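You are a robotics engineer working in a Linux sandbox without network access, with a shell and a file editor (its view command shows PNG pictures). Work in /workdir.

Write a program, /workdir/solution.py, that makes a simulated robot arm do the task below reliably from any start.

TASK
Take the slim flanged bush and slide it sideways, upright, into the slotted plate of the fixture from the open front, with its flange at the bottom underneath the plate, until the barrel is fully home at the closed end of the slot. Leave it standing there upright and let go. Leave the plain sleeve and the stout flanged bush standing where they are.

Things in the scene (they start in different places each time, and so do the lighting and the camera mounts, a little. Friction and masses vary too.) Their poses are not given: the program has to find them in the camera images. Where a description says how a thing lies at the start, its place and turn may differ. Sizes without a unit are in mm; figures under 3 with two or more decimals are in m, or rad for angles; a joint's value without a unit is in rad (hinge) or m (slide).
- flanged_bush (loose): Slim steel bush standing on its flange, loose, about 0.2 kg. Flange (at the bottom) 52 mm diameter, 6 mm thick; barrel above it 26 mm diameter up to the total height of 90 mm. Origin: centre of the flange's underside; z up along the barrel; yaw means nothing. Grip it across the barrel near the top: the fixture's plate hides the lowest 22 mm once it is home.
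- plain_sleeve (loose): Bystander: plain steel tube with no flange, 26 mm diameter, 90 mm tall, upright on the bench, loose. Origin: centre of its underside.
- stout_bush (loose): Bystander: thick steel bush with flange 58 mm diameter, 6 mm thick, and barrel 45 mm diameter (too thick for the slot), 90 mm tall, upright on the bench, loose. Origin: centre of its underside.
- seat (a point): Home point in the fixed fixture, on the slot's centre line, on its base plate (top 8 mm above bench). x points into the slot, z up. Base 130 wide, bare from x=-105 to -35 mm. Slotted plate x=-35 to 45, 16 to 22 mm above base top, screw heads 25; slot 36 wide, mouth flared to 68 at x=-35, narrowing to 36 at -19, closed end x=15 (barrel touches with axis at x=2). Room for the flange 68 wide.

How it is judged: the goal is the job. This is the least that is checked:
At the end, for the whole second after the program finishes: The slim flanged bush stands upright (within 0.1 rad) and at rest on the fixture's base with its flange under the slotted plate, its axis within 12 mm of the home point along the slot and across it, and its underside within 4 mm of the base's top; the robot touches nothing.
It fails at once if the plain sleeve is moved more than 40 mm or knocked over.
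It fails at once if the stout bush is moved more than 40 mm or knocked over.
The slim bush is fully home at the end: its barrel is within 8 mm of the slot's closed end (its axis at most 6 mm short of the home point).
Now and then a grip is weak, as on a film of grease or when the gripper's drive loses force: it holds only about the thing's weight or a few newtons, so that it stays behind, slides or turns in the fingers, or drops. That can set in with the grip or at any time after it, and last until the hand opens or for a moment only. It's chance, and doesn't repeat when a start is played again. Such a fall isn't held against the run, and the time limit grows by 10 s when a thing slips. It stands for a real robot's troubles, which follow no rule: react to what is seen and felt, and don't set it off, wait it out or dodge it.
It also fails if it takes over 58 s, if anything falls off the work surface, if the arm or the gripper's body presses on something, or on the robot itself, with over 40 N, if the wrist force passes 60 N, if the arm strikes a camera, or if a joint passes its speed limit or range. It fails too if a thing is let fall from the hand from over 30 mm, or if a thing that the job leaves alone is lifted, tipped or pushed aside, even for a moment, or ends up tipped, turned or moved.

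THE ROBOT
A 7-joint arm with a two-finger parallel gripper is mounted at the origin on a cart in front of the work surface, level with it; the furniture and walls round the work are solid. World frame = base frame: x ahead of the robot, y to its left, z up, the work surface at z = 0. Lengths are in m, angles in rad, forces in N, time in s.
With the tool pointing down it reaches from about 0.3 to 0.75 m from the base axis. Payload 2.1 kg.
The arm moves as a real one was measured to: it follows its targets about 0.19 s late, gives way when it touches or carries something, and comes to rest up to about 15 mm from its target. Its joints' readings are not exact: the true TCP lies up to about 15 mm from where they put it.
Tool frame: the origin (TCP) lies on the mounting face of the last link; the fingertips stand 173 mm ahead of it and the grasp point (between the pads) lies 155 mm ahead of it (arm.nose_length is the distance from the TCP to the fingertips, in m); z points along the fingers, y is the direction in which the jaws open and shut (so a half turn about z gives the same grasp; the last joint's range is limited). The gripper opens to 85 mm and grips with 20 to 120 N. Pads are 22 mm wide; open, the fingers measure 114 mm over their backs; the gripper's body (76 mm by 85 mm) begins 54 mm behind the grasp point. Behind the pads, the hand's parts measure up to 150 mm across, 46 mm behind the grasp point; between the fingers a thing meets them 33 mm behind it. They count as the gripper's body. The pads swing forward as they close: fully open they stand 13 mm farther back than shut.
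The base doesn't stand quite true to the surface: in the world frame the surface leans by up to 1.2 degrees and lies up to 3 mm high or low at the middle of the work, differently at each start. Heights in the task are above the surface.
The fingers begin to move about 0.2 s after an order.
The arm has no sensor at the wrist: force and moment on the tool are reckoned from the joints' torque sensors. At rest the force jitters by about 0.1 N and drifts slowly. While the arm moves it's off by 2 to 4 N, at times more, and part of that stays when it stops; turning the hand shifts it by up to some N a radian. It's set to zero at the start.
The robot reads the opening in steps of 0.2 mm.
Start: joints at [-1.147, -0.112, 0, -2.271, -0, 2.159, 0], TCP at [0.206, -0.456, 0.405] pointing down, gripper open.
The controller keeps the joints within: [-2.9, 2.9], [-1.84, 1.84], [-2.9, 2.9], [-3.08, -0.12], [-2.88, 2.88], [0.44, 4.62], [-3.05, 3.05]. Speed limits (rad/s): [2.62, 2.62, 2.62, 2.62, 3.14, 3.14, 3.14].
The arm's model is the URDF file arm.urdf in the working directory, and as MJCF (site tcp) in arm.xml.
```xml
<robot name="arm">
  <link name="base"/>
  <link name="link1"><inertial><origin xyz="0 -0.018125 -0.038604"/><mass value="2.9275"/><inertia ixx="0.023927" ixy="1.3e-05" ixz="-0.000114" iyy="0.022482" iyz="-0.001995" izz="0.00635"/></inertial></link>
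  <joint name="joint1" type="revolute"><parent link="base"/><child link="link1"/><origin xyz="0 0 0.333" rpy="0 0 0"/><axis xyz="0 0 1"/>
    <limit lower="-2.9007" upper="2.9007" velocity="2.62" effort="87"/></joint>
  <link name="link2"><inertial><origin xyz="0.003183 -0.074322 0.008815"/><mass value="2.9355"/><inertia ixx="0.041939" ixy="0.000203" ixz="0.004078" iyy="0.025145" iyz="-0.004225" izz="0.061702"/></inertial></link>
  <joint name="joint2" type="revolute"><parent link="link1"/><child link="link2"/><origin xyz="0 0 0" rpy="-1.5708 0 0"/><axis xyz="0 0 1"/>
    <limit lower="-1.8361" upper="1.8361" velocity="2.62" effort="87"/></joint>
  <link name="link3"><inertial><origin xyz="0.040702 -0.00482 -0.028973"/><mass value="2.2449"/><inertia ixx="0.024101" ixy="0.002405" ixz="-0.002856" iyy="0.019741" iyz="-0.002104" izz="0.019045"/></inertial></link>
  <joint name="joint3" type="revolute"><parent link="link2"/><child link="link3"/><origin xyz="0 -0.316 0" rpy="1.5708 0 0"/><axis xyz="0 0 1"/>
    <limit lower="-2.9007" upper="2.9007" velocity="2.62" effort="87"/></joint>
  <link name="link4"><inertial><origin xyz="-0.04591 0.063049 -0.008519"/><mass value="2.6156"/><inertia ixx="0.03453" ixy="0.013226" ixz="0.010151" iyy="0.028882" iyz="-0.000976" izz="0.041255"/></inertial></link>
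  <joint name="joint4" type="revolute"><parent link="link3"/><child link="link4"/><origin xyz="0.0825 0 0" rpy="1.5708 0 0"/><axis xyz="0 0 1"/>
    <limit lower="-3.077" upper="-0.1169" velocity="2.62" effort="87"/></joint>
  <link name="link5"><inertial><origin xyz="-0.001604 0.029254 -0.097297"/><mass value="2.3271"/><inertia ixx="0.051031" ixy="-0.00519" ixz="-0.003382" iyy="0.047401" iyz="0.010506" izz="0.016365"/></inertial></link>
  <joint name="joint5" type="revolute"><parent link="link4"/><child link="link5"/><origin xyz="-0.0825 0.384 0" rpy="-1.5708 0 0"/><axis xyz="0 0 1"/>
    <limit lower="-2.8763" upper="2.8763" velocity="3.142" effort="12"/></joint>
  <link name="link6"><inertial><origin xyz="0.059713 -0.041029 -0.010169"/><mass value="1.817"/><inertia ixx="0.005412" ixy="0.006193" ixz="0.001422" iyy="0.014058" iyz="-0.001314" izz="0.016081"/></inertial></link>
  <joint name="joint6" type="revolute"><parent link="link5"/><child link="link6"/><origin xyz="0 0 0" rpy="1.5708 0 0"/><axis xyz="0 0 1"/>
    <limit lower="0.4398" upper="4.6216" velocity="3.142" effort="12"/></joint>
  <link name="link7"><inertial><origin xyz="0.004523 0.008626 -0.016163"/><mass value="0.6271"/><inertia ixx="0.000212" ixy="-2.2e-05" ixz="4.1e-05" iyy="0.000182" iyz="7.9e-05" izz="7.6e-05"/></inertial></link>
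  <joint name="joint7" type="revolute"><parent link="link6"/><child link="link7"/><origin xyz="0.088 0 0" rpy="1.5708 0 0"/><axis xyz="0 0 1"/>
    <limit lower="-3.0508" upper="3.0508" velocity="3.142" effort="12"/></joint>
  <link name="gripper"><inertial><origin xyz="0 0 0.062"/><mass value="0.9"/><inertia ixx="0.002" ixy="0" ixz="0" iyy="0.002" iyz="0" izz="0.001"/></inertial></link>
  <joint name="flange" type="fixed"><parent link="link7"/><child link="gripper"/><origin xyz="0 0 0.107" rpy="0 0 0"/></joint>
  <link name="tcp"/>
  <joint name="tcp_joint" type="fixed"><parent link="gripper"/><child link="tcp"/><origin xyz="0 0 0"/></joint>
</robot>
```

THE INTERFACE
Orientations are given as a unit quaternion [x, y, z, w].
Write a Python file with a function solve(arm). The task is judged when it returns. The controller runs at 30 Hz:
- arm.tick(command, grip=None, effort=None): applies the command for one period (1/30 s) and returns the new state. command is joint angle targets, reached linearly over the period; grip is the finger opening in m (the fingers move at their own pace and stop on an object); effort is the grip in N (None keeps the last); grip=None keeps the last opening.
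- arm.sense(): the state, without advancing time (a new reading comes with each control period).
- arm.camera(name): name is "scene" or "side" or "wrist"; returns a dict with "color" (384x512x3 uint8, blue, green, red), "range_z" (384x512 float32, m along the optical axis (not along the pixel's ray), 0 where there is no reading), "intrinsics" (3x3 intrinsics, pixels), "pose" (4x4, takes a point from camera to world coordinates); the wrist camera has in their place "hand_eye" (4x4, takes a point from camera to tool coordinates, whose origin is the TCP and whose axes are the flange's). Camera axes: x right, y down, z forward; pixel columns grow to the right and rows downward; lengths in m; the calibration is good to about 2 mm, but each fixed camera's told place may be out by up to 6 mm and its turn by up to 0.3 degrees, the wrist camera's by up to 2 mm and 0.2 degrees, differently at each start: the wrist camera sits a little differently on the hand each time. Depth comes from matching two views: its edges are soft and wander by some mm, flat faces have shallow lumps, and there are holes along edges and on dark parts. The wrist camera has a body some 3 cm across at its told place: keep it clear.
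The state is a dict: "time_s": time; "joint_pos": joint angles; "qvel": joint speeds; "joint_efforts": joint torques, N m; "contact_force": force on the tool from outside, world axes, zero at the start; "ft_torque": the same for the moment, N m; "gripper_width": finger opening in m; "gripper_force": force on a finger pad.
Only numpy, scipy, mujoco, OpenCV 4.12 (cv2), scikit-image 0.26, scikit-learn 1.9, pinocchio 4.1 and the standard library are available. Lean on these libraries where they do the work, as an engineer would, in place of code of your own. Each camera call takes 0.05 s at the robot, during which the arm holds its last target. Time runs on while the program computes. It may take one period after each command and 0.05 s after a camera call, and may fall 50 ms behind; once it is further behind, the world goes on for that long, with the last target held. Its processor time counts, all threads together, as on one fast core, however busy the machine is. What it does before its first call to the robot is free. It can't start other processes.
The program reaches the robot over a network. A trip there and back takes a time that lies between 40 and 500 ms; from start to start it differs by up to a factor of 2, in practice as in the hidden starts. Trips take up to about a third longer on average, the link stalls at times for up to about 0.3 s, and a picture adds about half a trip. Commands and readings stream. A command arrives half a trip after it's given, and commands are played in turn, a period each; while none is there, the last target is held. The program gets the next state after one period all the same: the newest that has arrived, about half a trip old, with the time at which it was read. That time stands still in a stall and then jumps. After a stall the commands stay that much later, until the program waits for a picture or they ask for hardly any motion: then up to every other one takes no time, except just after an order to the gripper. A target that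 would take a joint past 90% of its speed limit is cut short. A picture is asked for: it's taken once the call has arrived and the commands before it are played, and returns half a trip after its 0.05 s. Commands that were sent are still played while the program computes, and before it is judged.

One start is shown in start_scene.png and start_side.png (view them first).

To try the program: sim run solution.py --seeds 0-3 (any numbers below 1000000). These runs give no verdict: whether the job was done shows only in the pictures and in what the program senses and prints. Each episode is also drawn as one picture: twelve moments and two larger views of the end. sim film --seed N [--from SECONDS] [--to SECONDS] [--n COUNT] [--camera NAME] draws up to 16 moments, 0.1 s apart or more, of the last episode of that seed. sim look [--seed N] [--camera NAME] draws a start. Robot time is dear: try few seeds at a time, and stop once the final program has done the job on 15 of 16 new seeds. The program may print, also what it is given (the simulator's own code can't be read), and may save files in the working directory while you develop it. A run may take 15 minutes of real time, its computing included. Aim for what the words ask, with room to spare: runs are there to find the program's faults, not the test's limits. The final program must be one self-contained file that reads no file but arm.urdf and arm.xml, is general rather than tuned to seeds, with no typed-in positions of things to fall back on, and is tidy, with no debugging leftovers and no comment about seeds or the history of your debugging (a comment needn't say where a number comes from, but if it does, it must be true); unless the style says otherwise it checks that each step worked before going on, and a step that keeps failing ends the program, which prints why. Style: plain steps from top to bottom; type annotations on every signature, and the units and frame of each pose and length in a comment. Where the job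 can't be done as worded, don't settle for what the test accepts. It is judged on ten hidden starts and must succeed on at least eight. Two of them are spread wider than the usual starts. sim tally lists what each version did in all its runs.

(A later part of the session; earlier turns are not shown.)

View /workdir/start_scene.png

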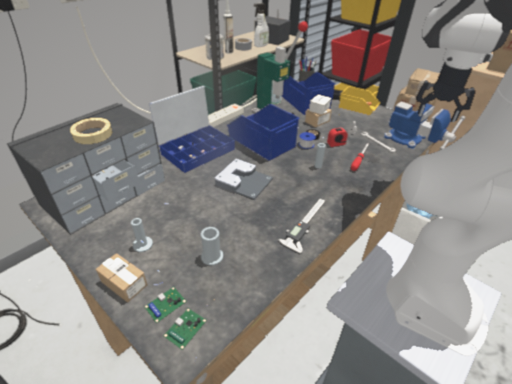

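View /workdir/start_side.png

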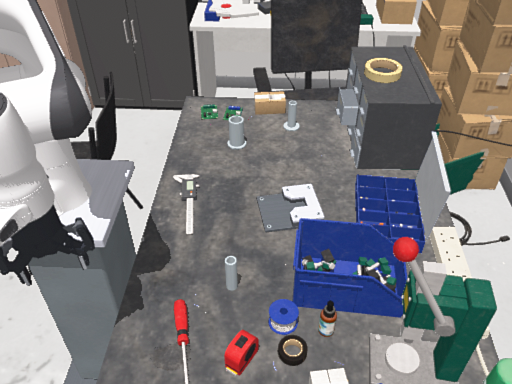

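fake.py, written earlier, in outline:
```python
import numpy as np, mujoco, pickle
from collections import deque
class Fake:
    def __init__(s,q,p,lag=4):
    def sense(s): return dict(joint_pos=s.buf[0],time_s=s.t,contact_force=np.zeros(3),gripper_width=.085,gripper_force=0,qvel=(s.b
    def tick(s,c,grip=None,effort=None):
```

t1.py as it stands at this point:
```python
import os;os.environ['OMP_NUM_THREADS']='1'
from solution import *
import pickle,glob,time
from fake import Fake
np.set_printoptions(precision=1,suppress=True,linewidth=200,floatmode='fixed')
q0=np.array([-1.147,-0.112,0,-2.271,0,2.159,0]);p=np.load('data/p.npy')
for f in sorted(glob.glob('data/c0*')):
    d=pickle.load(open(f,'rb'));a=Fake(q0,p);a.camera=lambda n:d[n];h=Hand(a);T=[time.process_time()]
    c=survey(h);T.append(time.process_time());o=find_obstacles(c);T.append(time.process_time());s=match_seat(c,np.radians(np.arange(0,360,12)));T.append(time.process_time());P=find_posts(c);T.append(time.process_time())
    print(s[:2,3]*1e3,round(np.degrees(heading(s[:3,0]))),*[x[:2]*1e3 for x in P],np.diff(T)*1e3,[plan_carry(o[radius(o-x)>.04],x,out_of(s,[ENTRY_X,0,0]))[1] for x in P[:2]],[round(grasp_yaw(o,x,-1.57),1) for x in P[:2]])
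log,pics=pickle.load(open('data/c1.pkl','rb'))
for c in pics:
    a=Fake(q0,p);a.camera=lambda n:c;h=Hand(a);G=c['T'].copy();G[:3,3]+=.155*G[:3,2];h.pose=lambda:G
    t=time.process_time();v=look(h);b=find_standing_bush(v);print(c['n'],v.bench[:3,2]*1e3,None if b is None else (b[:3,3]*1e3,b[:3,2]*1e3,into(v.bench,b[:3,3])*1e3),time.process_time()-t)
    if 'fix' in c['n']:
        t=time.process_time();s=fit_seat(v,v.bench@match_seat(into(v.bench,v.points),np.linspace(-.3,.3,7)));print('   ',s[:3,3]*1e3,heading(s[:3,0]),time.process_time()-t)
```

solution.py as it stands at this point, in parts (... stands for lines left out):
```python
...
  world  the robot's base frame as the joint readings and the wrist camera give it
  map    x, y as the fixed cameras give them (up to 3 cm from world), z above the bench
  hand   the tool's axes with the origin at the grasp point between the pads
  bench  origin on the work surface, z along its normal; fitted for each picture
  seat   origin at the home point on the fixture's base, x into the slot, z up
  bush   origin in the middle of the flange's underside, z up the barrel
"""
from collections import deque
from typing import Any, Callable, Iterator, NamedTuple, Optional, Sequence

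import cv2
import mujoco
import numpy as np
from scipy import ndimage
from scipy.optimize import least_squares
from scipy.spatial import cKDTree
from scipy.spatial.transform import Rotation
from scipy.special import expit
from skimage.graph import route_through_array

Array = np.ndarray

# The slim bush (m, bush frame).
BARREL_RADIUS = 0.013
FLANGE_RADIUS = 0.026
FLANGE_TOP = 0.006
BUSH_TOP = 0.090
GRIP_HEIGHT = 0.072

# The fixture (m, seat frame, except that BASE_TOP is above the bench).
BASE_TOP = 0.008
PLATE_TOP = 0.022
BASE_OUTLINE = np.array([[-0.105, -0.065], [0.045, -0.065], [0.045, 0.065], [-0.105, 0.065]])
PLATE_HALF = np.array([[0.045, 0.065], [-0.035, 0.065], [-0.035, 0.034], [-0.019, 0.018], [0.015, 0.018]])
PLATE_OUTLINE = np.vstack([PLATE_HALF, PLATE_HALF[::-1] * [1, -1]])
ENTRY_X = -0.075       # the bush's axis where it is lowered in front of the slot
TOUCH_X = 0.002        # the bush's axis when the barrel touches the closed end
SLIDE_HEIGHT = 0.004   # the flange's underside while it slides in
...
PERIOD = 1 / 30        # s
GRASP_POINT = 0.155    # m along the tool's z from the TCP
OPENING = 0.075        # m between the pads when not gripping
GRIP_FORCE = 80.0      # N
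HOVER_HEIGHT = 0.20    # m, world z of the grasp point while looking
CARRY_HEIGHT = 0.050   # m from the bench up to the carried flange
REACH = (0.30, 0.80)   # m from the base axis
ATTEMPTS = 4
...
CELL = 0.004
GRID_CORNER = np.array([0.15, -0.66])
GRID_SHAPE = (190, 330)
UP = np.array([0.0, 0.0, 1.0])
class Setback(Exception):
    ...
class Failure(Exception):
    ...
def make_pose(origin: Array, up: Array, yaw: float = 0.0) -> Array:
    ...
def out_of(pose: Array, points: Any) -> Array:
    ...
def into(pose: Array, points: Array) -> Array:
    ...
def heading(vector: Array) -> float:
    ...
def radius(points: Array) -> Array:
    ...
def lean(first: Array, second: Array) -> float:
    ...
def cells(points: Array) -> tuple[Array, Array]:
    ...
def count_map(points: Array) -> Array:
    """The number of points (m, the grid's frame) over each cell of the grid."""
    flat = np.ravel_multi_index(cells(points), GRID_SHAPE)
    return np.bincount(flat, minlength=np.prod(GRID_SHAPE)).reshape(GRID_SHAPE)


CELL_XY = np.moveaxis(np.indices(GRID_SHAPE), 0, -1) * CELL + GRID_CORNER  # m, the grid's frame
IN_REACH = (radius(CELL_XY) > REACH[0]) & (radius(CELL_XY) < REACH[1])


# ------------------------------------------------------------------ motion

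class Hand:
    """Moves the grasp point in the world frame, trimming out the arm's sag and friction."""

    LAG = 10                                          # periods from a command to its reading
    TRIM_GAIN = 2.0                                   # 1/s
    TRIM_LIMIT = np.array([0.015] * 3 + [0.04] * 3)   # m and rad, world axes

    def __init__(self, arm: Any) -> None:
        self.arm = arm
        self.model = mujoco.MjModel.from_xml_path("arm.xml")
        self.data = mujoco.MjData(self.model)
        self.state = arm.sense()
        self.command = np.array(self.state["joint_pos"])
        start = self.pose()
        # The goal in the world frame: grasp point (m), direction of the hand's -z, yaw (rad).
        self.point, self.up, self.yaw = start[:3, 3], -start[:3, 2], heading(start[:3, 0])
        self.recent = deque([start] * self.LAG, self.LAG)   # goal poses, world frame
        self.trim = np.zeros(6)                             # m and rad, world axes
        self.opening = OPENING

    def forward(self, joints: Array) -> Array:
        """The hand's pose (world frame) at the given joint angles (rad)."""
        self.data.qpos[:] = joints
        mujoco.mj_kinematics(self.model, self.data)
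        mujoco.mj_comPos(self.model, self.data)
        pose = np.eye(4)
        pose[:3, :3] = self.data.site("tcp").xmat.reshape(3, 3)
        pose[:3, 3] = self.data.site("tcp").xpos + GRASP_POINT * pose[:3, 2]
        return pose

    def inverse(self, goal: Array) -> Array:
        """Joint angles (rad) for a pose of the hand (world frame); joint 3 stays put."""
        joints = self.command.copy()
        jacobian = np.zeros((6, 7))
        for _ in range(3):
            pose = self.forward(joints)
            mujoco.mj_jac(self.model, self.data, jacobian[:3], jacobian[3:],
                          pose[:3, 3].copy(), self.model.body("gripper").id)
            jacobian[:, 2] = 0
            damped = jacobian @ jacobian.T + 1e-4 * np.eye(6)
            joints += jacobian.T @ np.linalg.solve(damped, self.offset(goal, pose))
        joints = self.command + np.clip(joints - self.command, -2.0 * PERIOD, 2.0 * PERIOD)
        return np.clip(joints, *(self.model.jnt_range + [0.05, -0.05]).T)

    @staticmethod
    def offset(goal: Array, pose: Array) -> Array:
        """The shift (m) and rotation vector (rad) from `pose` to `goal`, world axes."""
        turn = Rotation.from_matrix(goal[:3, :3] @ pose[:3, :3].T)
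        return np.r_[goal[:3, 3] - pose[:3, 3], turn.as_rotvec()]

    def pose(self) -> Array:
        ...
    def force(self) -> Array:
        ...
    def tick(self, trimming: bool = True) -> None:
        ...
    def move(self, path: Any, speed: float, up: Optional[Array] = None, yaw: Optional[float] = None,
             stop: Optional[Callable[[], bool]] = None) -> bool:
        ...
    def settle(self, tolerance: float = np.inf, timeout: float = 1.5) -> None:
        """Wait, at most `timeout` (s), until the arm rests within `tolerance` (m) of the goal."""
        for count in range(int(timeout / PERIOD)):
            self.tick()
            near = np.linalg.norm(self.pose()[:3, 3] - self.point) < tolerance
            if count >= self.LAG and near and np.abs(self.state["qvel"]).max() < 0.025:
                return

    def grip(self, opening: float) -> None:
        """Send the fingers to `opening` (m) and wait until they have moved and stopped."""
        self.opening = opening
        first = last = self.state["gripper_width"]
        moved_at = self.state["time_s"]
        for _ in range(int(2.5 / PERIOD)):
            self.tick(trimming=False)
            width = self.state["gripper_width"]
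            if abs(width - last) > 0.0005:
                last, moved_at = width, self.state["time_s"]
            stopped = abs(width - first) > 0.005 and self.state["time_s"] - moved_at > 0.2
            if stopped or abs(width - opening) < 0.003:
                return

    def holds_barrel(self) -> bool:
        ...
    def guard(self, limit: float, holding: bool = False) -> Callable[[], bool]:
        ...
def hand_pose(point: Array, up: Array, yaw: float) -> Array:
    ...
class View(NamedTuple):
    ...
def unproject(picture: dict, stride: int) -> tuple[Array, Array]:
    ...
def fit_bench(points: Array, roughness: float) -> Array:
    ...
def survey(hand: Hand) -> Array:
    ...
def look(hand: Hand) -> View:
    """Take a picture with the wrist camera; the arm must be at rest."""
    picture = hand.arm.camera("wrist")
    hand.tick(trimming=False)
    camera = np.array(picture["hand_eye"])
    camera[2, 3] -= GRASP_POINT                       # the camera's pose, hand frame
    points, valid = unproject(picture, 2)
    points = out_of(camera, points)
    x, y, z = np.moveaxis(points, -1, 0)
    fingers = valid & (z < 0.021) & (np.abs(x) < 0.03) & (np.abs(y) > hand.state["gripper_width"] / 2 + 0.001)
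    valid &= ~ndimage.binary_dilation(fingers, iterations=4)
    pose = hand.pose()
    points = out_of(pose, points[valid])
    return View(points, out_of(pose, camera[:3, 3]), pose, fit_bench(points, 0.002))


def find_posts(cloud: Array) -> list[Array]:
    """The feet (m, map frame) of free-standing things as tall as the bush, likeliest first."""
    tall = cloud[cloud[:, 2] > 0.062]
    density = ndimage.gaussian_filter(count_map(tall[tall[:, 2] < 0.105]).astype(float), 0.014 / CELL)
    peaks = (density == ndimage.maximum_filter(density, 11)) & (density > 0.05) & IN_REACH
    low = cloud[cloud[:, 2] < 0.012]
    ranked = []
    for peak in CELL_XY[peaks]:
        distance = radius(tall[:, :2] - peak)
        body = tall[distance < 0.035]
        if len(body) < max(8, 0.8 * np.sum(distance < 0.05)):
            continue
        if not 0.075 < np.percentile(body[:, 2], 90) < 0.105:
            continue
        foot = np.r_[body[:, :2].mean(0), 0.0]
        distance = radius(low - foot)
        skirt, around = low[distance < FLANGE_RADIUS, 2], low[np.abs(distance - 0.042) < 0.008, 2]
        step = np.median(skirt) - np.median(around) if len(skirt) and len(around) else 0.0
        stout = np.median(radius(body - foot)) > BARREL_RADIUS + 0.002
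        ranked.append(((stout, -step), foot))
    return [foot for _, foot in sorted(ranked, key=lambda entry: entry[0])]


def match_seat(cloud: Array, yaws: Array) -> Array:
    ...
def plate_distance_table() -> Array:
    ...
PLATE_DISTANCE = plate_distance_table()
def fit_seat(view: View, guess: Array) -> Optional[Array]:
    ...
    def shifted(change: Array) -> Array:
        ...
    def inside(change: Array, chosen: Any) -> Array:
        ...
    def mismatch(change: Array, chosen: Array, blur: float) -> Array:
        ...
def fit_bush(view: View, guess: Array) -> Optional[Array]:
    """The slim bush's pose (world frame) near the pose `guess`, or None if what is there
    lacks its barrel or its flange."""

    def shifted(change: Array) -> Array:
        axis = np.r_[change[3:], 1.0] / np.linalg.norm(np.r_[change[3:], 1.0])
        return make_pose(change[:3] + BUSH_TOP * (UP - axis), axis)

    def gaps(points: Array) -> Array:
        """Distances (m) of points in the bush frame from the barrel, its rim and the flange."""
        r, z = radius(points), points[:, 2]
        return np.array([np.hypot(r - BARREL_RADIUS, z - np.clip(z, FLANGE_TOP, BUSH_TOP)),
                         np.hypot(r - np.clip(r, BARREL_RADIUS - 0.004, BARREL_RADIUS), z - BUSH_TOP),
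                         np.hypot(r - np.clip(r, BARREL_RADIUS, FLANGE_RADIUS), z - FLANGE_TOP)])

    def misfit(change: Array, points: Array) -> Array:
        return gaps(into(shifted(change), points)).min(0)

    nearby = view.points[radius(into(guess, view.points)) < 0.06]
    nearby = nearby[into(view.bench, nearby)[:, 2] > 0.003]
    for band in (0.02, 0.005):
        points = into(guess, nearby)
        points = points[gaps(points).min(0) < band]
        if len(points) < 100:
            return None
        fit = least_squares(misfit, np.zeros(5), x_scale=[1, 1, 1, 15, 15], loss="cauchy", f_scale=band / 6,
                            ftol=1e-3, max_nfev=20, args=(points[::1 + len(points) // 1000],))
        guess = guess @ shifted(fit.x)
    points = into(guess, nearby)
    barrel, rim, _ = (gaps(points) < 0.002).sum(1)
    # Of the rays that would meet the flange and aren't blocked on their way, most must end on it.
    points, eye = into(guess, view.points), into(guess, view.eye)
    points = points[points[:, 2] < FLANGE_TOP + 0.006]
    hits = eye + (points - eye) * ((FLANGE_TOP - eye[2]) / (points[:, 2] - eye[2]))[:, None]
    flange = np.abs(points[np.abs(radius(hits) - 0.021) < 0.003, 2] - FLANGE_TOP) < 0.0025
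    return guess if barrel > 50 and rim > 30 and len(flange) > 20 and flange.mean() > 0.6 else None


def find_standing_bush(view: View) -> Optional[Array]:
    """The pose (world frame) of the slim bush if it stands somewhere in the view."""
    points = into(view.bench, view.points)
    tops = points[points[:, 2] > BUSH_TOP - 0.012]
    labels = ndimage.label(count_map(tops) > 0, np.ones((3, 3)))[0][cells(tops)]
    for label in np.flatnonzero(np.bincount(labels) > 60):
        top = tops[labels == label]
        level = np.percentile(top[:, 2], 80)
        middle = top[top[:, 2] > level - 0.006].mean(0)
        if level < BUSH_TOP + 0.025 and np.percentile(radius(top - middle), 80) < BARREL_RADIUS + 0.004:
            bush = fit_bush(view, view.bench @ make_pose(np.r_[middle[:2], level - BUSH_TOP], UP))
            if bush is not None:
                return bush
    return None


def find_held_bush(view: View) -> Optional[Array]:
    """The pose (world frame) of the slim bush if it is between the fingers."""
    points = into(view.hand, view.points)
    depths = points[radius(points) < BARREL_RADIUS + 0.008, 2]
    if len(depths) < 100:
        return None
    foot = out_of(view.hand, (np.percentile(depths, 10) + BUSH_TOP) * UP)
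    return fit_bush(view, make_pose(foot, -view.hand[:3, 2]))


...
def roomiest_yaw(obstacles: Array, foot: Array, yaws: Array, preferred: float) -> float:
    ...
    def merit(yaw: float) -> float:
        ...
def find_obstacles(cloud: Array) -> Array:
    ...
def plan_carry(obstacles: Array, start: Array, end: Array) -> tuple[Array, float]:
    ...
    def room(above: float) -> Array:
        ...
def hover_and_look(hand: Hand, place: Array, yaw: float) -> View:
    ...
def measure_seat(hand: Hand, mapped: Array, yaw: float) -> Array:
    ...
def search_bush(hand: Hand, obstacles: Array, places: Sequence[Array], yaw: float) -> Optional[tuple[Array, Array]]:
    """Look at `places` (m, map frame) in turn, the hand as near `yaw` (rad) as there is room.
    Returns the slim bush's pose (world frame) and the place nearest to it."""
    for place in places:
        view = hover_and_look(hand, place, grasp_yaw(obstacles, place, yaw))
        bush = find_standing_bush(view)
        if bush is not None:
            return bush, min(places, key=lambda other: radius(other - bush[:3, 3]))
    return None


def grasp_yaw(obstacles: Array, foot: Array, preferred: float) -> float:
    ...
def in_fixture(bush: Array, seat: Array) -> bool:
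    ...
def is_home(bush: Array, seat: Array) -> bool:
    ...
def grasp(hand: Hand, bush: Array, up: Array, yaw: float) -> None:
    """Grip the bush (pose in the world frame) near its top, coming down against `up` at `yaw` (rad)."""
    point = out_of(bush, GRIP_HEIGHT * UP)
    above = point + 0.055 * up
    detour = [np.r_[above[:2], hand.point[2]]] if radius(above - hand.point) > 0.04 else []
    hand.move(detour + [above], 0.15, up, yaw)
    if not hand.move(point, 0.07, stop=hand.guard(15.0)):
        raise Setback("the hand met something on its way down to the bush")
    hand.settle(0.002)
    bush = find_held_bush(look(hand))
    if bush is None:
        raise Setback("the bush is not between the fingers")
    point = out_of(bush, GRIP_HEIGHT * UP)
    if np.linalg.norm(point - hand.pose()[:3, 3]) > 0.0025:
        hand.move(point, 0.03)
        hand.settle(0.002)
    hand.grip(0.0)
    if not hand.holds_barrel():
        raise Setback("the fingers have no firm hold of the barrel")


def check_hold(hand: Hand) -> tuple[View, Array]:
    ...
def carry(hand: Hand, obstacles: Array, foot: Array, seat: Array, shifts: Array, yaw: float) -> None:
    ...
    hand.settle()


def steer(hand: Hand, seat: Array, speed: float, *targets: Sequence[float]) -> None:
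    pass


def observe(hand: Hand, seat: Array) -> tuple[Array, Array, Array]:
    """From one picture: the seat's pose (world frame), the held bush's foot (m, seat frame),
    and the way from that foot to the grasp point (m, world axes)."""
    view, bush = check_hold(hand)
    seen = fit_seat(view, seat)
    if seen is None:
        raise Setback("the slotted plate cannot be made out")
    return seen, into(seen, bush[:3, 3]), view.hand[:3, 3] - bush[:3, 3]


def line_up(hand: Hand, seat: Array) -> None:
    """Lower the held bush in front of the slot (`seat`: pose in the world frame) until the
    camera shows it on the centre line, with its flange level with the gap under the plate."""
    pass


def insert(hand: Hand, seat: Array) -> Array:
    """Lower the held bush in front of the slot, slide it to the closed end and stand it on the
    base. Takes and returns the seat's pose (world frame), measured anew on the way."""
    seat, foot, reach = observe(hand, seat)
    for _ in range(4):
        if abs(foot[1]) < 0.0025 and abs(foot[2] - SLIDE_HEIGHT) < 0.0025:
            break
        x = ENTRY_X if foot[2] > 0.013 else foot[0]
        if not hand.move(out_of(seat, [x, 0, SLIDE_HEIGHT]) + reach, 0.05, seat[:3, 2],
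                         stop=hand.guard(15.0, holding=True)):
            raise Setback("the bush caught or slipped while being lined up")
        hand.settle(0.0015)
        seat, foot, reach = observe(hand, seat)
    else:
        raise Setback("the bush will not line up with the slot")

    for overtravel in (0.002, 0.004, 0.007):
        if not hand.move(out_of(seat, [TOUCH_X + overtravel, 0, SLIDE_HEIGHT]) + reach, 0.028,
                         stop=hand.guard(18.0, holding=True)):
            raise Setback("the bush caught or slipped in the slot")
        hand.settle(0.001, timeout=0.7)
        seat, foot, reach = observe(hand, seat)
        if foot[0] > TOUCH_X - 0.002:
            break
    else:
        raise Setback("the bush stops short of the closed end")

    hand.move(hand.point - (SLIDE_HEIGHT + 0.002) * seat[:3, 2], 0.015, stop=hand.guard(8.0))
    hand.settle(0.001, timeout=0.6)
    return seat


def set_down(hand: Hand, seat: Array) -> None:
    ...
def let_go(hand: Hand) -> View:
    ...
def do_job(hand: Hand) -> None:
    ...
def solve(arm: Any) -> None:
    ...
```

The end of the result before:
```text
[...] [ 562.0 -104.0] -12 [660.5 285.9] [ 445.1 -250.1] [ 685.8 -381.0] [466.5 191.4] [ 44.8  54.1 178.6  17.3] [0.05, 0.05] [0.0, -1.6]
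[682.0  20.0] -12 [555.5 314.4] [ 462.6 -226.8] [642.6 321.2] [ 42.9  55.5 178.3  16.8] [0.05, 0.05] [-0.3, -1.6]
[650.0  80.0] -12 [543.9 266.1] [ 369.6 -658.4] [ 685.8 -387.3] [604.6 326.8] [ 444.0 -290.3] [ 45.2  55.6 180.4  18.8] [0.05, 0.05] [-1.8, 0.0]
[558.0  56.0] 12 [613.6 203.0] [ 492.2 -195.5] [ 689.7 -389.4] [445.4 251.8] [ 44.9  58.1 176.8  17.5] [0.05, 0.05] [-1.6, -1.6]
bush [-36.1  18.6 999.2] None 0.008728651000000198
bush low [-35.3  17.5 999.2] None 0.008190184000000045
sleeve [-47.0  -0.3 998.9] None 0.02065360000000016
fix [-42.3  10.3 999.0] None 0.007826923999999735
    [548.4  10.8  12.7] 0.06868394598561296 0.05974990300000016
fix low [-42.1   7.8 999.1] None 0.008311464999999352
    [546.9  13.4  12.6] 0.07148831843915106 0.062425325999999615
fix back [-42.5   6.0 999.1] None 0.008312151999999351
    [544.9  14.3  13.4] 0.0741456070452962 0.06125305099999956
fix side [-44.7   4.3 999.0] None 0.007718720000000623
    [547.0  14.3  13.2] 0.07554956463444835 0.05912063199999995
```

```bash
cd /workdir; cat > t2.py <<'E'
from solution import *
import pickle
from fake import Fake
q0=np.array([-1.147,-0.112,0,-2.271,0,2.159,0]);p=np.load('data/p.npy')
log,pics=pickle.load(open('data/c1.pkl','rb'));R=[]
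for c in pics[:3]:
    a=Fake(q0,p);a.camera=lambda n:c;h=Hand(a);G=c['T'].copy();G[:3,3]+=.155*G[:3,2];h.pose=lambda:G
    v=look(h);P=into(v.bench,v.points);g=into(v.bench,G[:3,3]);tops=P[P[:,2]>.078]
    labels = ndimage.label(count_map(tops) > 0, np.ones((3, 3)))[0][cells(tops)]
    for label in np.flatnonzero(np.bincount(labels) > 60):
        top = tops[labels == label];level = np.percentile(top[:, 2], 80);middle = top[top[:, 2] > level - 0.006].mean(0)
        print(len(top),level,middle,np.percentile(radius(top - middle), 80))
    t=tops[radius(tops-g)<.04];m=t[t[:,2]>.085].mean(0);m[2]=0;Q=P-m;Q=Q[radius(Q)<.045]
    I=np.full((560,1000,3),255,np.uint8)
    for x,y,z in Q*5000:
        if abs(y)<25:cv2.circle(I,(int(250+x),int(530-z)),1,(0,0,0),-1)
        cv2.circle(I,(int(750+x),int(280+y)),1,(0,0,255) if z>425 else (0,160,0) if z>45 else (255,0,0) if z>15 else (200,200,200),-1)
    cv2.rectangle(I,(185,80),(315,530),(0,0,255));cv2.rectangle(I,(120,500),(380,530),(0,0,255));cv2.circle(I,(750,280),65,0);cv2.circle(I,(750,280),130,0);R.append(I)
cv2.imwrite('m.png',np.vstack(R))
E
python t2.py
```

View /workdir/m.png

```text
871 0.25352019563957556 [ 0.55464584 -0.25126572  0.25426391] 0.020084494487927203
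339 0.2564946687043996 [ 0.55534754 -0.18471599  0.25528315] 0.009893259705499063
178 0.1152439824153581 [ 0.62912073 -0.33752787  0.11854758] 0.005740408868356581
1983 0.12362806180782353 [ 0.63802986 -0.23096385  0.12410763] 0.03661894871564387
1129 0.1867708714906946 [ 0.55420636 -0.25082132  0.18899809] 0.025147475431063986
403 0.1927332727262233 [ 0.55437867 -0.18396214  0.19189385] 0.014783003223058264
328 0.08274266423751973 [ 0.63556184 -0.23634265  0.0810606 ] 0.0304845567902992
359 0.09060066965529402 [0.47941792 0.25075066 0.08934055] 0.017712092433798773
616 0.2513199923865615 [0.56613338 0.28898484 0.25091826] 0.016102565952415805
277 0.09003443864119423 [0.57948586 0.3189877  0.08871724] 0.011910733015589522
329 0.25298191752482063 [0.5652582  0.3554317  0.25182447] 0.013429772462792953
```

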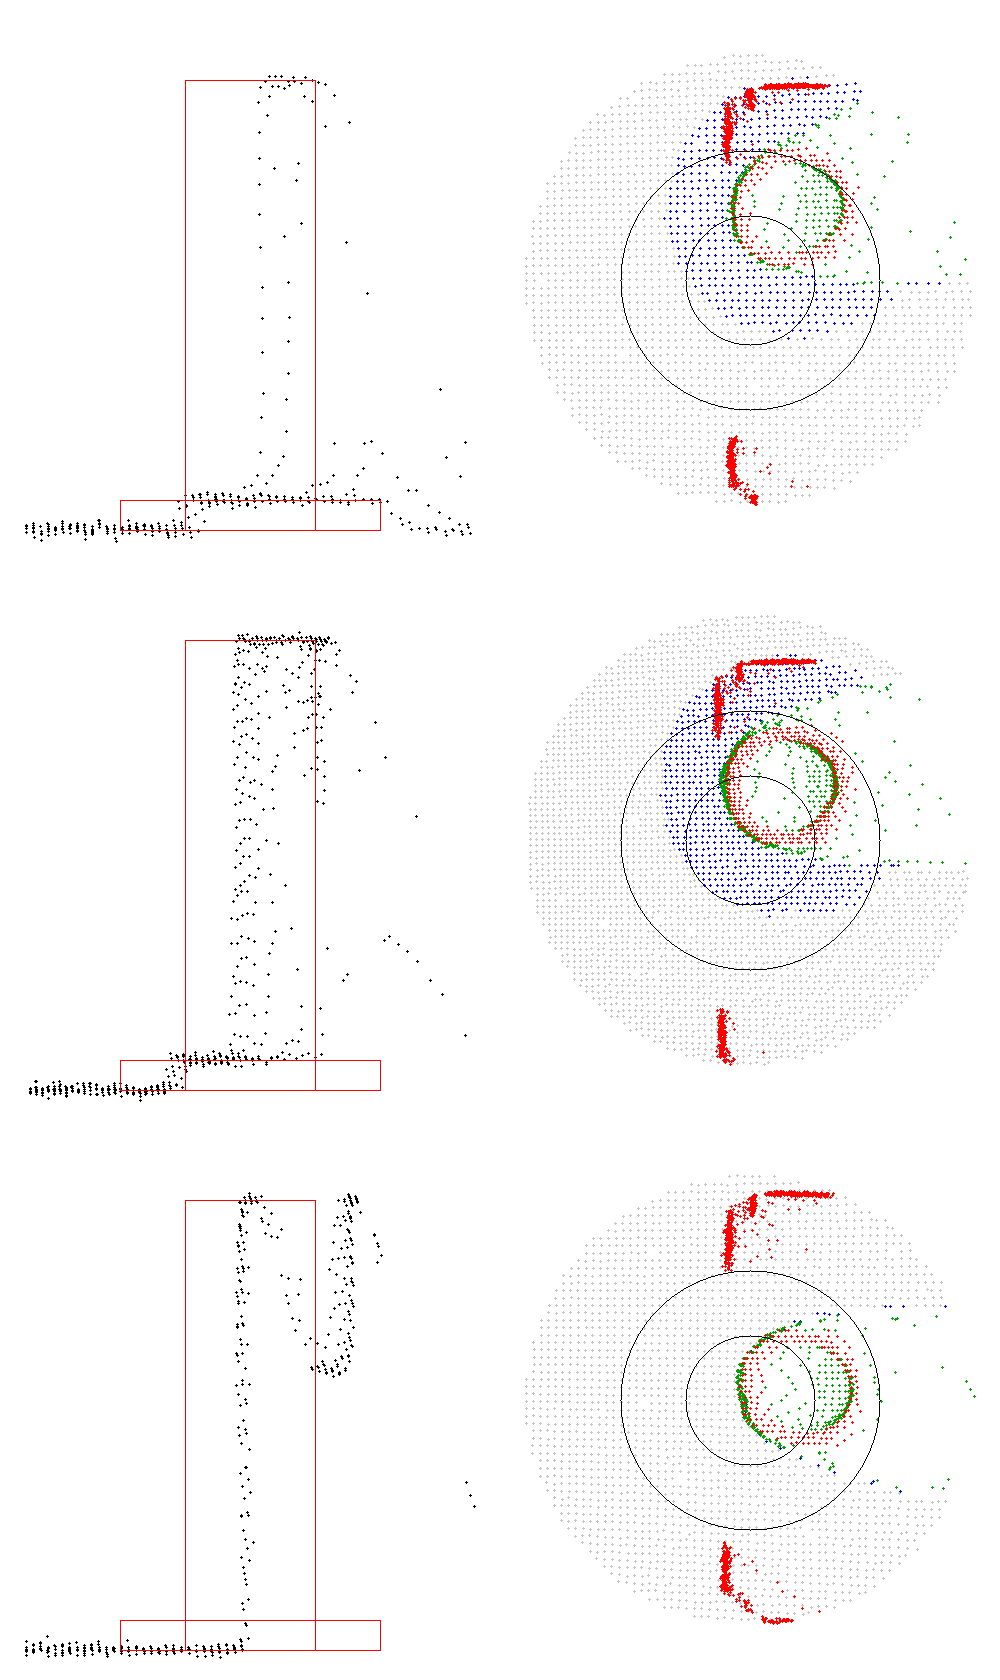

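```bash
cd /workdir; python - <<'E'
s=open('solution.py').read()
s=s.replace('''    fingers = valid & (z < 0.021) & (np.abs(x) < 0.03) & (np.abs(y) > hand.state["gripper_width"] / 2 + 0.001)
    valid &= ~ndimage.binary_dilation(fingers, iterations=4)
''','''    gap = max(BARREL_RADIUS + 0.001, hand.state["gripper_width"] / 2 - 0.008)
    fingers = (z < -0.033) | ((z < 0.021) & (np.abs(x) < 0.03) & (np.abs(y) > gap))
    valid &= ~ndimage.binary_dilation(valid & fingers, iterations=4)
''')
s=s.replace('BARREL_RADIUS = 0.013\n','BARREL_RADIUS = 0.013\nBORE_RADIUS = 0.009\n')
s=s.replace("np.clip(r, BARREL_RADIUS - 0.004, BARREL_RADIUS), z - BUSH_TOP),","np.clip(r, BORE_RADIUS, BARREL_RADIUS), z - BUSH_TOP),\n                         np.hypot(r - BORE_RADIUS, z - np.clip(z, BUSH_TOP - 0.03, BUSH_TOP)),")
s=s.replace("its rim and the flange","its rim, its bore and the flange").replace("barrel, rim, _ =","barrel, rim, _, _ =")
s=s.replace("    low = cloud[cloud[:, 2] < 0.012]\n","    low, raised = cloud[cloud[:, 2] < 0.012], cloud[cloud[:, 2] > 0.02]\n")
s=s.replace("        stout = np.median(radius(body - foot)) > BARREL_RADIUS + 0.002\n","        distance = radius(raised - foot)\n        stout = np.median(distance[distance < 0.035]) > BARREL_RADIUS + 0.003\n        print(foot[:2]*1e3,round(np.median(distance[distance < 0.035])*1e3,1),round(step*1e3,1),len(body),round(np.percentile(body[:, 2], 90),3))#DBG\n")
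a=s.index('def steer');b=s.index('def observe');s=s[:a]+s[b:]
a=s.index('def line_up');b=s.index('def insert');s=s[:a]+s[b:]
s=s.replace('Iterator, ','')
open('solution.py','w').write(s)
E
python t1.py
cat > t3.py <<'E'
from solution import *
from fake import Fake
np.set_printoptions(precision=1,suppress=True,linewidth=200,floatmode='fixed')
q0=np.array([-1.147,-0.112,0,-2.271,0,2.159,0]);p=np.load('data/p.npy')
for lag in (3,6):
  for g in (1.5,2.,3.):
    Hand.TRIM_GAIN=g;E=[];r=np.random.default_rng(0)
    for k in range(6):
        a=Fake(q0,p,lag);h=Hand(a);x=r.uniform([.42,-.25,0],[.62,.3,0]);e=[]
        def st(*k):
            t=a.t;h.settle(*k);o=h.offset(hand_pose(h.point,h.up,h.yaw),h.pose())*1e3;e.extend([a.t-t,np.linalg.norm(o[:3]),np.linalg.norm(o[3:5])])
        h.move(x+.2*UP,.3,UP,-1.57);st()
        h.move(x+.127*UP,.15);h.move(x+.072*UP,.07);st(.002)
        h.move(x+.122*UP,.08);x=r.uniform([.45,-.1,0],[.6,.1,0]);h.move(x+.122*UP,.13);h.settle()
        h.move(x+.084*UP,.05);st(.0015);L=[]
        h.move(x+[.08,0,.084],.028,stop=lambda:L.append(h.pose()[1:3,3]-h.point[1:]));st(.001,.7);e.extend(np.abs(L).max(0)*1e3);E.append(e)
    print(lag,g,np.mean(E,0),np.max(E,0))
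E
python t3.py
```

```text
[452.5 251.1] 20.3 7.0 404 0.085
[ 562.4 -221.4] 12.0 5.0 192 0.087
[567.8 322.8] 11.3 2.6 161 0.087
[ 695.2 -388.4] 12.7 0.6 133 0.087
[542.0  16.0] 0 [ 562.4 -221.4] [567.8 322.8] [ 695.2 -388.4] [452.5 251.1] [ 70.4  62.1 192.4  22.2] [0.05, 0.05] [-0.3, -1.6]
[448.6 220.8] 11.1 0.7 153 0.085
[ 488.9 -234.6] 20.1 6.1 461 0.086
[611.5 212.2] 10.0 6.0 139 0.086
[ 688.0 -387.1] 13.2 1.5 136 0.091
[618.0 -48.0] -12 [611.5 212.2] [ 688.0 -387.1] [448.6 220.8] [ 488.9 -234.6] [ 53.6  54.6 186.7  22.3] [0.05, 0.07] [-1.6, -1.6]
[438.6 323.4] 19.5 5.8 407 0.087
[ 475.5 -245.3] 11.2 0.3 195 0.083
[500.0 223.8] 9.7 5.2 166 0.086
[ 693.8 -383.0] 12.5 2.0 103 0.088
[686.0 -16.0] 0 [500.0 223.8] [ 693.8 -383.0] [ 475.5 -245.3] [438.6 323.4] [ 46.1  55.2 186.8  22.1] [0.05, 0.05] [-1.6, -1.8]
[ 368.8 -224.1] 10.9 7.0 161 0.084
[442.5 232.3] 20.1 7.5 436 0.085
[619.3 320.1] 11.2 1.0 160 0.086
[ 687.9 -384.5] 13.0 2.6 124 0.088
[506.0  40.0] -12 [ 368.8 -224.1] [ 687.9 -384.5] [619.3 320.1] [442.5 232.3] [ 54.3  58.9 189.6  23.6] [0.05, 0.09000000000000001] [-1.6, -1.6]
[ 490.2 -251.4] 10.1 1.7 163 0.086
[534.2 360.1] 19.8 5.5 447 0.087
[566.9 264.4] 9.6 4.3 164 0.084
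[ 687.2 -387.4] 11.2 0.9 134 0.09
[642.0 -16.0] -24 [566.9 264.4] [ 490.2 -251.4] [ 687.2 -387.4] [534.2 360.1] [ 49.6  57.2 188.1  22.9] [0.05, 0.05] [-1.6, -1.6]
[428.3 228.6] 12.2 0.3 169 0.084
[ 493.5 -267.4] 12.1 6.1 207 0.084
[568.9 345.9] 21.1 7.5 413 0.085
[ 692.4 -384.6] 11.9 0.0 163 0.089
[ 530.0 -116.0] -24 [ 493.5 -267.4] [428.3 228.6] [ 692.4 -384.6] [568.9 345.9] [ 49.2  54.2 181.4  21.8] [0.05, 0.05] [-1.6, -1.6]
[ 404.9 -189.6] 20.8 7.8 438 0.084
[533.7 373.7] 11.8 5.1 200 0.085
[578.1 284.9] 11.4 1.9 157 0.085
[ 681.8 -386.2] 11.5 0.3 102 0.086
[650.0  76.0] 12 [533.7 373.7] [578.1 284.9] [ 681.8 -386.2] [ 404.9 -189.6] [ 43.7  57.6 189.4  22.3] [0.05, 0.05] [-1.6, -1.6]
[ 459.4 -295.1] 11.8 1.4 185 0.085
[471.2 187.1] 22.4 6.9 450 0.085
[480.2 275.6] 11.5 5.9 162 0.086
[ 689.1 -395.8] 12.4 0.2 110 0.092
[582.0  76.0] 12 [480.2 275.6] [ 459.4 -295.1] [ 689.1 -395.8] [471.2 187.1] [ 53.1  53.5 193.4  25.3] [0.05, 0.05] [-1.6, -1.6]
[ 445.1 -250.1] 9.7 1.5 161 0.084
[466.5 191.4] 18.8 7.3 397 0.085
[660.5 285.9] 9.5 5.4 157 0.085
[ 685.8 -381.0] 12.0 -0.6 151 0.091
[ 562.0 -104.0] -12 [660.5 285.9] [ 445.1 -250.1] [ 685.8 -381.0] [466.5 191.4] [ 46.3  55.4 189.2  24.3] [0.05, 0.05] [0.0, -1.6]
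[ 462.6 -226.8] 10.1 0.6 176 0.084
[555.5 314.4] 9.1 4.5 152 0.085
[642.6 321.2] 17.2 2.8 384 0.086
[682.0  20.0] -12 [555.5 314.4] [ 462.6 -226.8] [642.6 321.2] [ 50.0  58.0 186.1  22.2] [0.05, 0.05] [-0.3, -1.6]
[ 369.6 -658.4] 11.4 3.3 22 0.096
[ 444.0 -290.3] 20.1 6.4 478 0.086
[543.9 266.1] 9.5 5.4 147 0.086
[604.6 326.8] 10.4 1.5 174 0.085
[ 685.8 -387.3] 12.0 2.4 145 0.086
[650.0  80.0] -12 [543.9 266.1] [ 369.6 -658.4] [ 685.8 -387.3] [604.6 326.8] [ 444.0 -290.3] [ 47.6  55.9 181.1  25.1] [0.05, 0.05] [-1.8, 0.0]
[445.4 251.8] 19.9 7.3 382 0.086
[ 492.2 -195.5] 15.5 0.1 163 0.084
[613.6 203.0] 13.6 5.0 155 0.085
[ 689.7 -389.4] 13.1 -0.3 156 0.088
[558.0  56.0] 12 [613.6 203.0] [ 492.2 -195.5] [ 689.7 -389.4] [445.4 251.8] [ 55.4  55.6 181.9  22.9] [0.05, 0.05] [-1.6, -1.6]
bush [-35.7  18.3 999.2] (array([ 567.6, -235.2,    5.0]), array([-30.8,  14.9, 999.4]), array([ 567.9, -235.6,   -0.0])) 0.018297966999999637
bush low [-35.4  17.8 999.2] (array([ 567.0, -234.1,    4.9]), array([-27.5,  20.2, 999.4]), array([ 567.4, -234.5,    0.0])) 0.01810762499999985
sleeve [-47.4  -0.5 998.9] None 0.01719569700000001
fix [-42.6  10.2 999.0] None 0.006836419999999954
    [548.4  10.8  12.7] 0.06841239541584779 0.059997162999999354
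fix low [-42.1   7.6 999.1] None 0.007468118000000246
    [546.9  13.5  12.7] 0.07223533972726061 0.061535879000000016
fix back [-42.7   6.1 999.1] None 0.007325411000000059
    [544.9  14.3  13.5] 0.07420561319973967 0.060798399999999475
fix side [-44.5   3.8 999.0] None 0.0073583369999994375
    [546.9  14.3  13.2] 0.07602423216458923 0.059018193
3 1.5 [1.1 6.5 3.7 1.5 3.2 0.8 1.5 2.3 1.1 0.7 4.1 1.5 0.7 2.1] [1.2 9.4 5.0 1.5 3.6 1.7 1.5 3.3 2.4 0.7 4.7 2.0 1.9 3.2]
3 2.0 [1.1 8.4 3.4 1.5 3.5 1.1 1.5 3.3 2.9 0.7 4.1 1.6 0.5 3.2] [ 1.2 11.2  4.6  1.5  4.0  2.2  1.5  3.7  4.1  0.7  4.7  2.1  1.6  4.4]
3 3.0 [1.0 9.2 5.7 1.5 4.0 6.3 1.5 5.2 6.8 0.7 3.5 1.4 0.7 6.0] [ 1.2 12.2  8.2  1.5  4.6  9.3  1.5  6.7 12.1  0.7  3.8  1.9  1.4  6.7]
6 1.5 [ 1.3 10.8  3.7  1.5  6.7  1.3  1.5  4.8  2.2  0.7  7.1  2.3  0.6  4.5] [ 1.4 14.4  5.0  1.5  7.3  2.4  1.5  5.5  3.4  0.7  8.1  2.8  1.9  5.2]
6 2.0 [ 1.2 11.9  5.5  1.5  7.1  3.7  1.5  6.6  5.6  0.7  7.9  2.1  0.8  6.7] [ 1.4 15.0  7.8  1.5  7.7  6.3  1.5  7.5  7.9  0.7  8.3  3.5  1.9  7.3]
6 3.0 [ 1.3 12.6  8.4  1.5  7.5 16.1  1.5  8.3 15.4  0.7  6.1  3.2  2.1  6.4] [ 1.5 14.1 12.6  1.5  9.1 20.0  1.5  9.3 24.4  0.7  6.9  4.4  3.2  7.1]
```

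```bash
cd /workdir; python - <<'E'
s=open('solution.py').read()
s=''.join(l for l in s.splitlines(True) if '#DBG' not in l)
s=s.replace("> BARREL_RADIUS + 0.003\n","> BARREL_RADIUS + 0.004\n").replace("len(body) < max(8,","len(body) < max(30,")
a=s.index('    LAG = 10');b=s.index('    def __init__')
s=s[:a]+'''    LAG = 10                                          # periods from a command to its reading
    TRIM_GAIN = 1.5                                   # 1/s
    TRIM_LIMIT = 0.012                                # m
    # The arm acts like springs at the tool (N/m, N m/rad) and in the joints (N m/rad) that
    # pull against dry friction (N m). Only part of the friction is made up for, to stay stable.
    TOOL_SPRINGS = np.diag([480.0] * 3 + [19.0] * 3)
    JOINT_SPRINGS = np.diag([40.0, 30, 50, 25, 35, 25, 10])
    FRICTION = 0.75 * np.array([0.53, 1.07, 0.54, 0.51, 0.4, 0.88, 0.3])

'''+s[b:]
a=s.index('    def inverse');b=s.index('    @staticmethod')
s=s[:a]+'''    def jacobian(self, point: Array) -> Array:
        """The Jacobian (world axes) of a point (m, world frame) of the hand, as last put by `forward`."""
        result = np.zeros((6, 7))
        mujoco.mj_jac(self.model, self.data, result[:3], result[3:], point.copy(), self.model.body("gripper").id)
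        return result

    def inverse(self, goal: Array) -> Array:
        """Joint angles (rad) a period's step toward a pose of the hand (world frame); joint 3 stays put."""
        joints = self.joints.copy()
        for _ in range(3):
            pose = self.forward(joints)
            jacobian = self.jacobian(pose[:3, 3]) * [1, 1, 0, 1, 1, 1, 1]
            damped = jacobian @ jacobian.T + 1e-4 * np.eye(6)
            joints += jacobian.T @ np.linalg.solve(damped, self.offset(goal, pose))
        joints = self.joints + np.clip(joints - self.joints, -2.0 * PERIOD, 2.0 * PERIOD)
        return np.clip(joints, *(self.model.jnt_range + [0.08, -0.08]).T)

'''+s[b:]
a=s.index('    def tick');b=s.index('    def move')
s=s[:a]+'''    def tick(self) -> None:
        """Command the goal for one period, helping each joint over its friction."""
        self.joints = self.inverse(hand_pose(self.point, self.up, self.yaw))
        expected = self.state["joint_pos"] + 0.15 * self.state["qvel"]
        self.assist += 0.25 * (self.FRICTION * np.tanh((self.joints - expected) / 0.003) - self.assist)
        jacobian = self.jacobian(self.data.site("tcp").xpos)
        springs = jacobian.T @ self.TOOL_SPRINGS @ jacobian + self.JOINT_SPRINGS
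        command = self.joints + np.linalg.solve(springs, self.assist) + np.linalg.pinv(jacobian)[:, :3] @ self.trim
        self.state = self.arm.tick(command, grip=self.opening, effort=GRIP_FORCE)

'''+s[b:]
a=s.index('            near = np.linalg');b=s.index('    def grip')
s=s[:a]+'''            if count >= self.LAG and np.abs(self.state["qvel"]).max() < 0.025:
                error = self.point - self.pose()[:3, 3]
                if np.linalg.norm(error) < tolerance:
                    return
                self.trim = np.clip(self.trim + self.TRIM_GAIN * PERIOD * error, -self.TRIM_LIMIT, self.TRIM_LIMIT)

'''+s[b:]
s=s.replace('self.command = np.array(self.state["joint_pos"])','self.joints = np.array(self.state["joint_pos"])     # the goal as joint angles, rad')
s=s.replace('''        self.recent = deque([start] * self.LAG, self.LAG)   # goal poses, world frame
        self.trim = np.zeros(6)                             # m and rad, world axes
''','''        self.assist = np.zeros(7)                           # torques against friction, N m
        self.trim = np.zeros(3)                             # learnt shift of the goal, m, world axes
''').replace('from collections import deque\n','').replace('trimming=False','')
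open('solution.py','w').write(s)
E
sed -i 's/for g in (1.5,2.,3.)/for g in (.7,1,1.4)/; s/Hand.TRIM_GAIN=g;/pp=p.copy();pp[:7]*=g;/; s/Fake(q0,p,lag)/Fake(q0,pp,lag)/' t3.py; python t3.py
cat > mkdev.sh <<'E'
cat solution.py - > dev.py <<'X'

import pickle,time,sys
np.set_printoptions(precision=1,suppress=True,linewidth=200,floatmode='fixed')
class Rec:
    def __init__(s,a): s.a=a;s.log=[];s.pics=[]
    def sense(s): return s.a.sense()
    def tick(s,c,**k):
        r=s.a.tick(c,**k);s.log.append((c,r,s.h.point.copy(),k['grip']));return r
    def camera(s,n):
        c=s.a.camera(n);s.pics.append((n,len(s.log),c));return c
def solve(arm):
    r=Rec(arm);h=r.h=Hand(r);G=globals()
    def wrap(n,f):
        o=G[n]
        def w(*a):
            v=o(*a);print('%.1f'%h.state['time_s'],n,*(('None',) if v is None else f(a,v)));return v
        G[n]=w
    wrap('find_held_bush',lambda a,v:(into(a[0].hand,out_of(v,GRIP_HEIGHT*UP))*1e3,'ax',(a[0].hand[:3,:3].T@v[:3,2])[:2]*1e3,'err',(a[0].hand[:3,3]-h.point)*1e3,'F',h.force(),'w %.1f f %.0f'%(h.state['gripper_width']*1e3,h.state['gripper_force'])))
    wrap('find_standing_bush',lambda a,v:(into(a[0].bench,v[:3,3])*1e3,'lean %.3f'%lean(v,a[0].bench)))
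    wrap('observe',lambda a,v:('seat',v[0][:3,3]*1e3,'%.3f'%heading(v[0][:3,0]),'foot',v[1]*1e3))
    try: do_job(h)
    except Failure as e: print('Stopped',e)
    finally:
        f='data/r_%d.pkl'%(time.time()*1e6%1e11);print(f);pickle.dump((r.log,r.pics),open(f,'wb'))
X
E
```

```text
3 0.7 [0.9 1.8 1.6 0.5 1.9 1.6 0.5 1.4 1.2 0.6 1.0 1.6 0.5 1.9] [1.0 2.2 2.0 0.5 1.9 2.1 0.5 1.5 1.8 0.7 1.0 2.0 0.7 2.0]
3 1 [0.9 2.6 4.6 0.7 2.0 4.0 0.6 1.5 3.7 0.6 1.2 4.8 0.8 1.3] [1.0 3.9 6.4 0.9 2.0 4.7 0.7 1.5 4.4 0.7 1.3 5.2 1.3 1.6]
3 1.4 [ 0.8  4.6  6.3  1.5  2.3  9.2  1.1  1.5  8.2  0.7  2.7 12.1  1.5  2.4] [ 1.0  6.7 13.6  1.5  2.6 10.2  1.4  1.5  9.5  0.7  3.0 13.2  2.4  2.9]
6 0.7 [1.0 1.8 1.3 0.6 1.8 0.7 0.6 1.4 0.5 0.7 1.0 1.3 0.5 2.0] [1.1 1.9 1.6 0.6 1.9 1.1 0.6 1.5 0.9 0.7 1.1 1.7 0.6 2.2]
6 1 [1.0 2.4 5.0 1.0 2.0 4.0 0.6 1.4 3.6 0.7 1.2 4.8 0.8 1.3] [1.1 3.7 6.3 1.1 2.0 4.7 0.7 1.5 4.4 0.7 1.4 5.2 1.1 1.5]
6 1.4 [ 0.9  4.5  6.7  1.5  2.3  9.4  1.2  1.5  8.6  0.7  3.2 12.0  1.4  1.9] [ 1.1  6.7 13.7  1.5  2.5 10.4  1.4  1.5  9.8  0.7  3.5 12.9  2.3  2.2]
```

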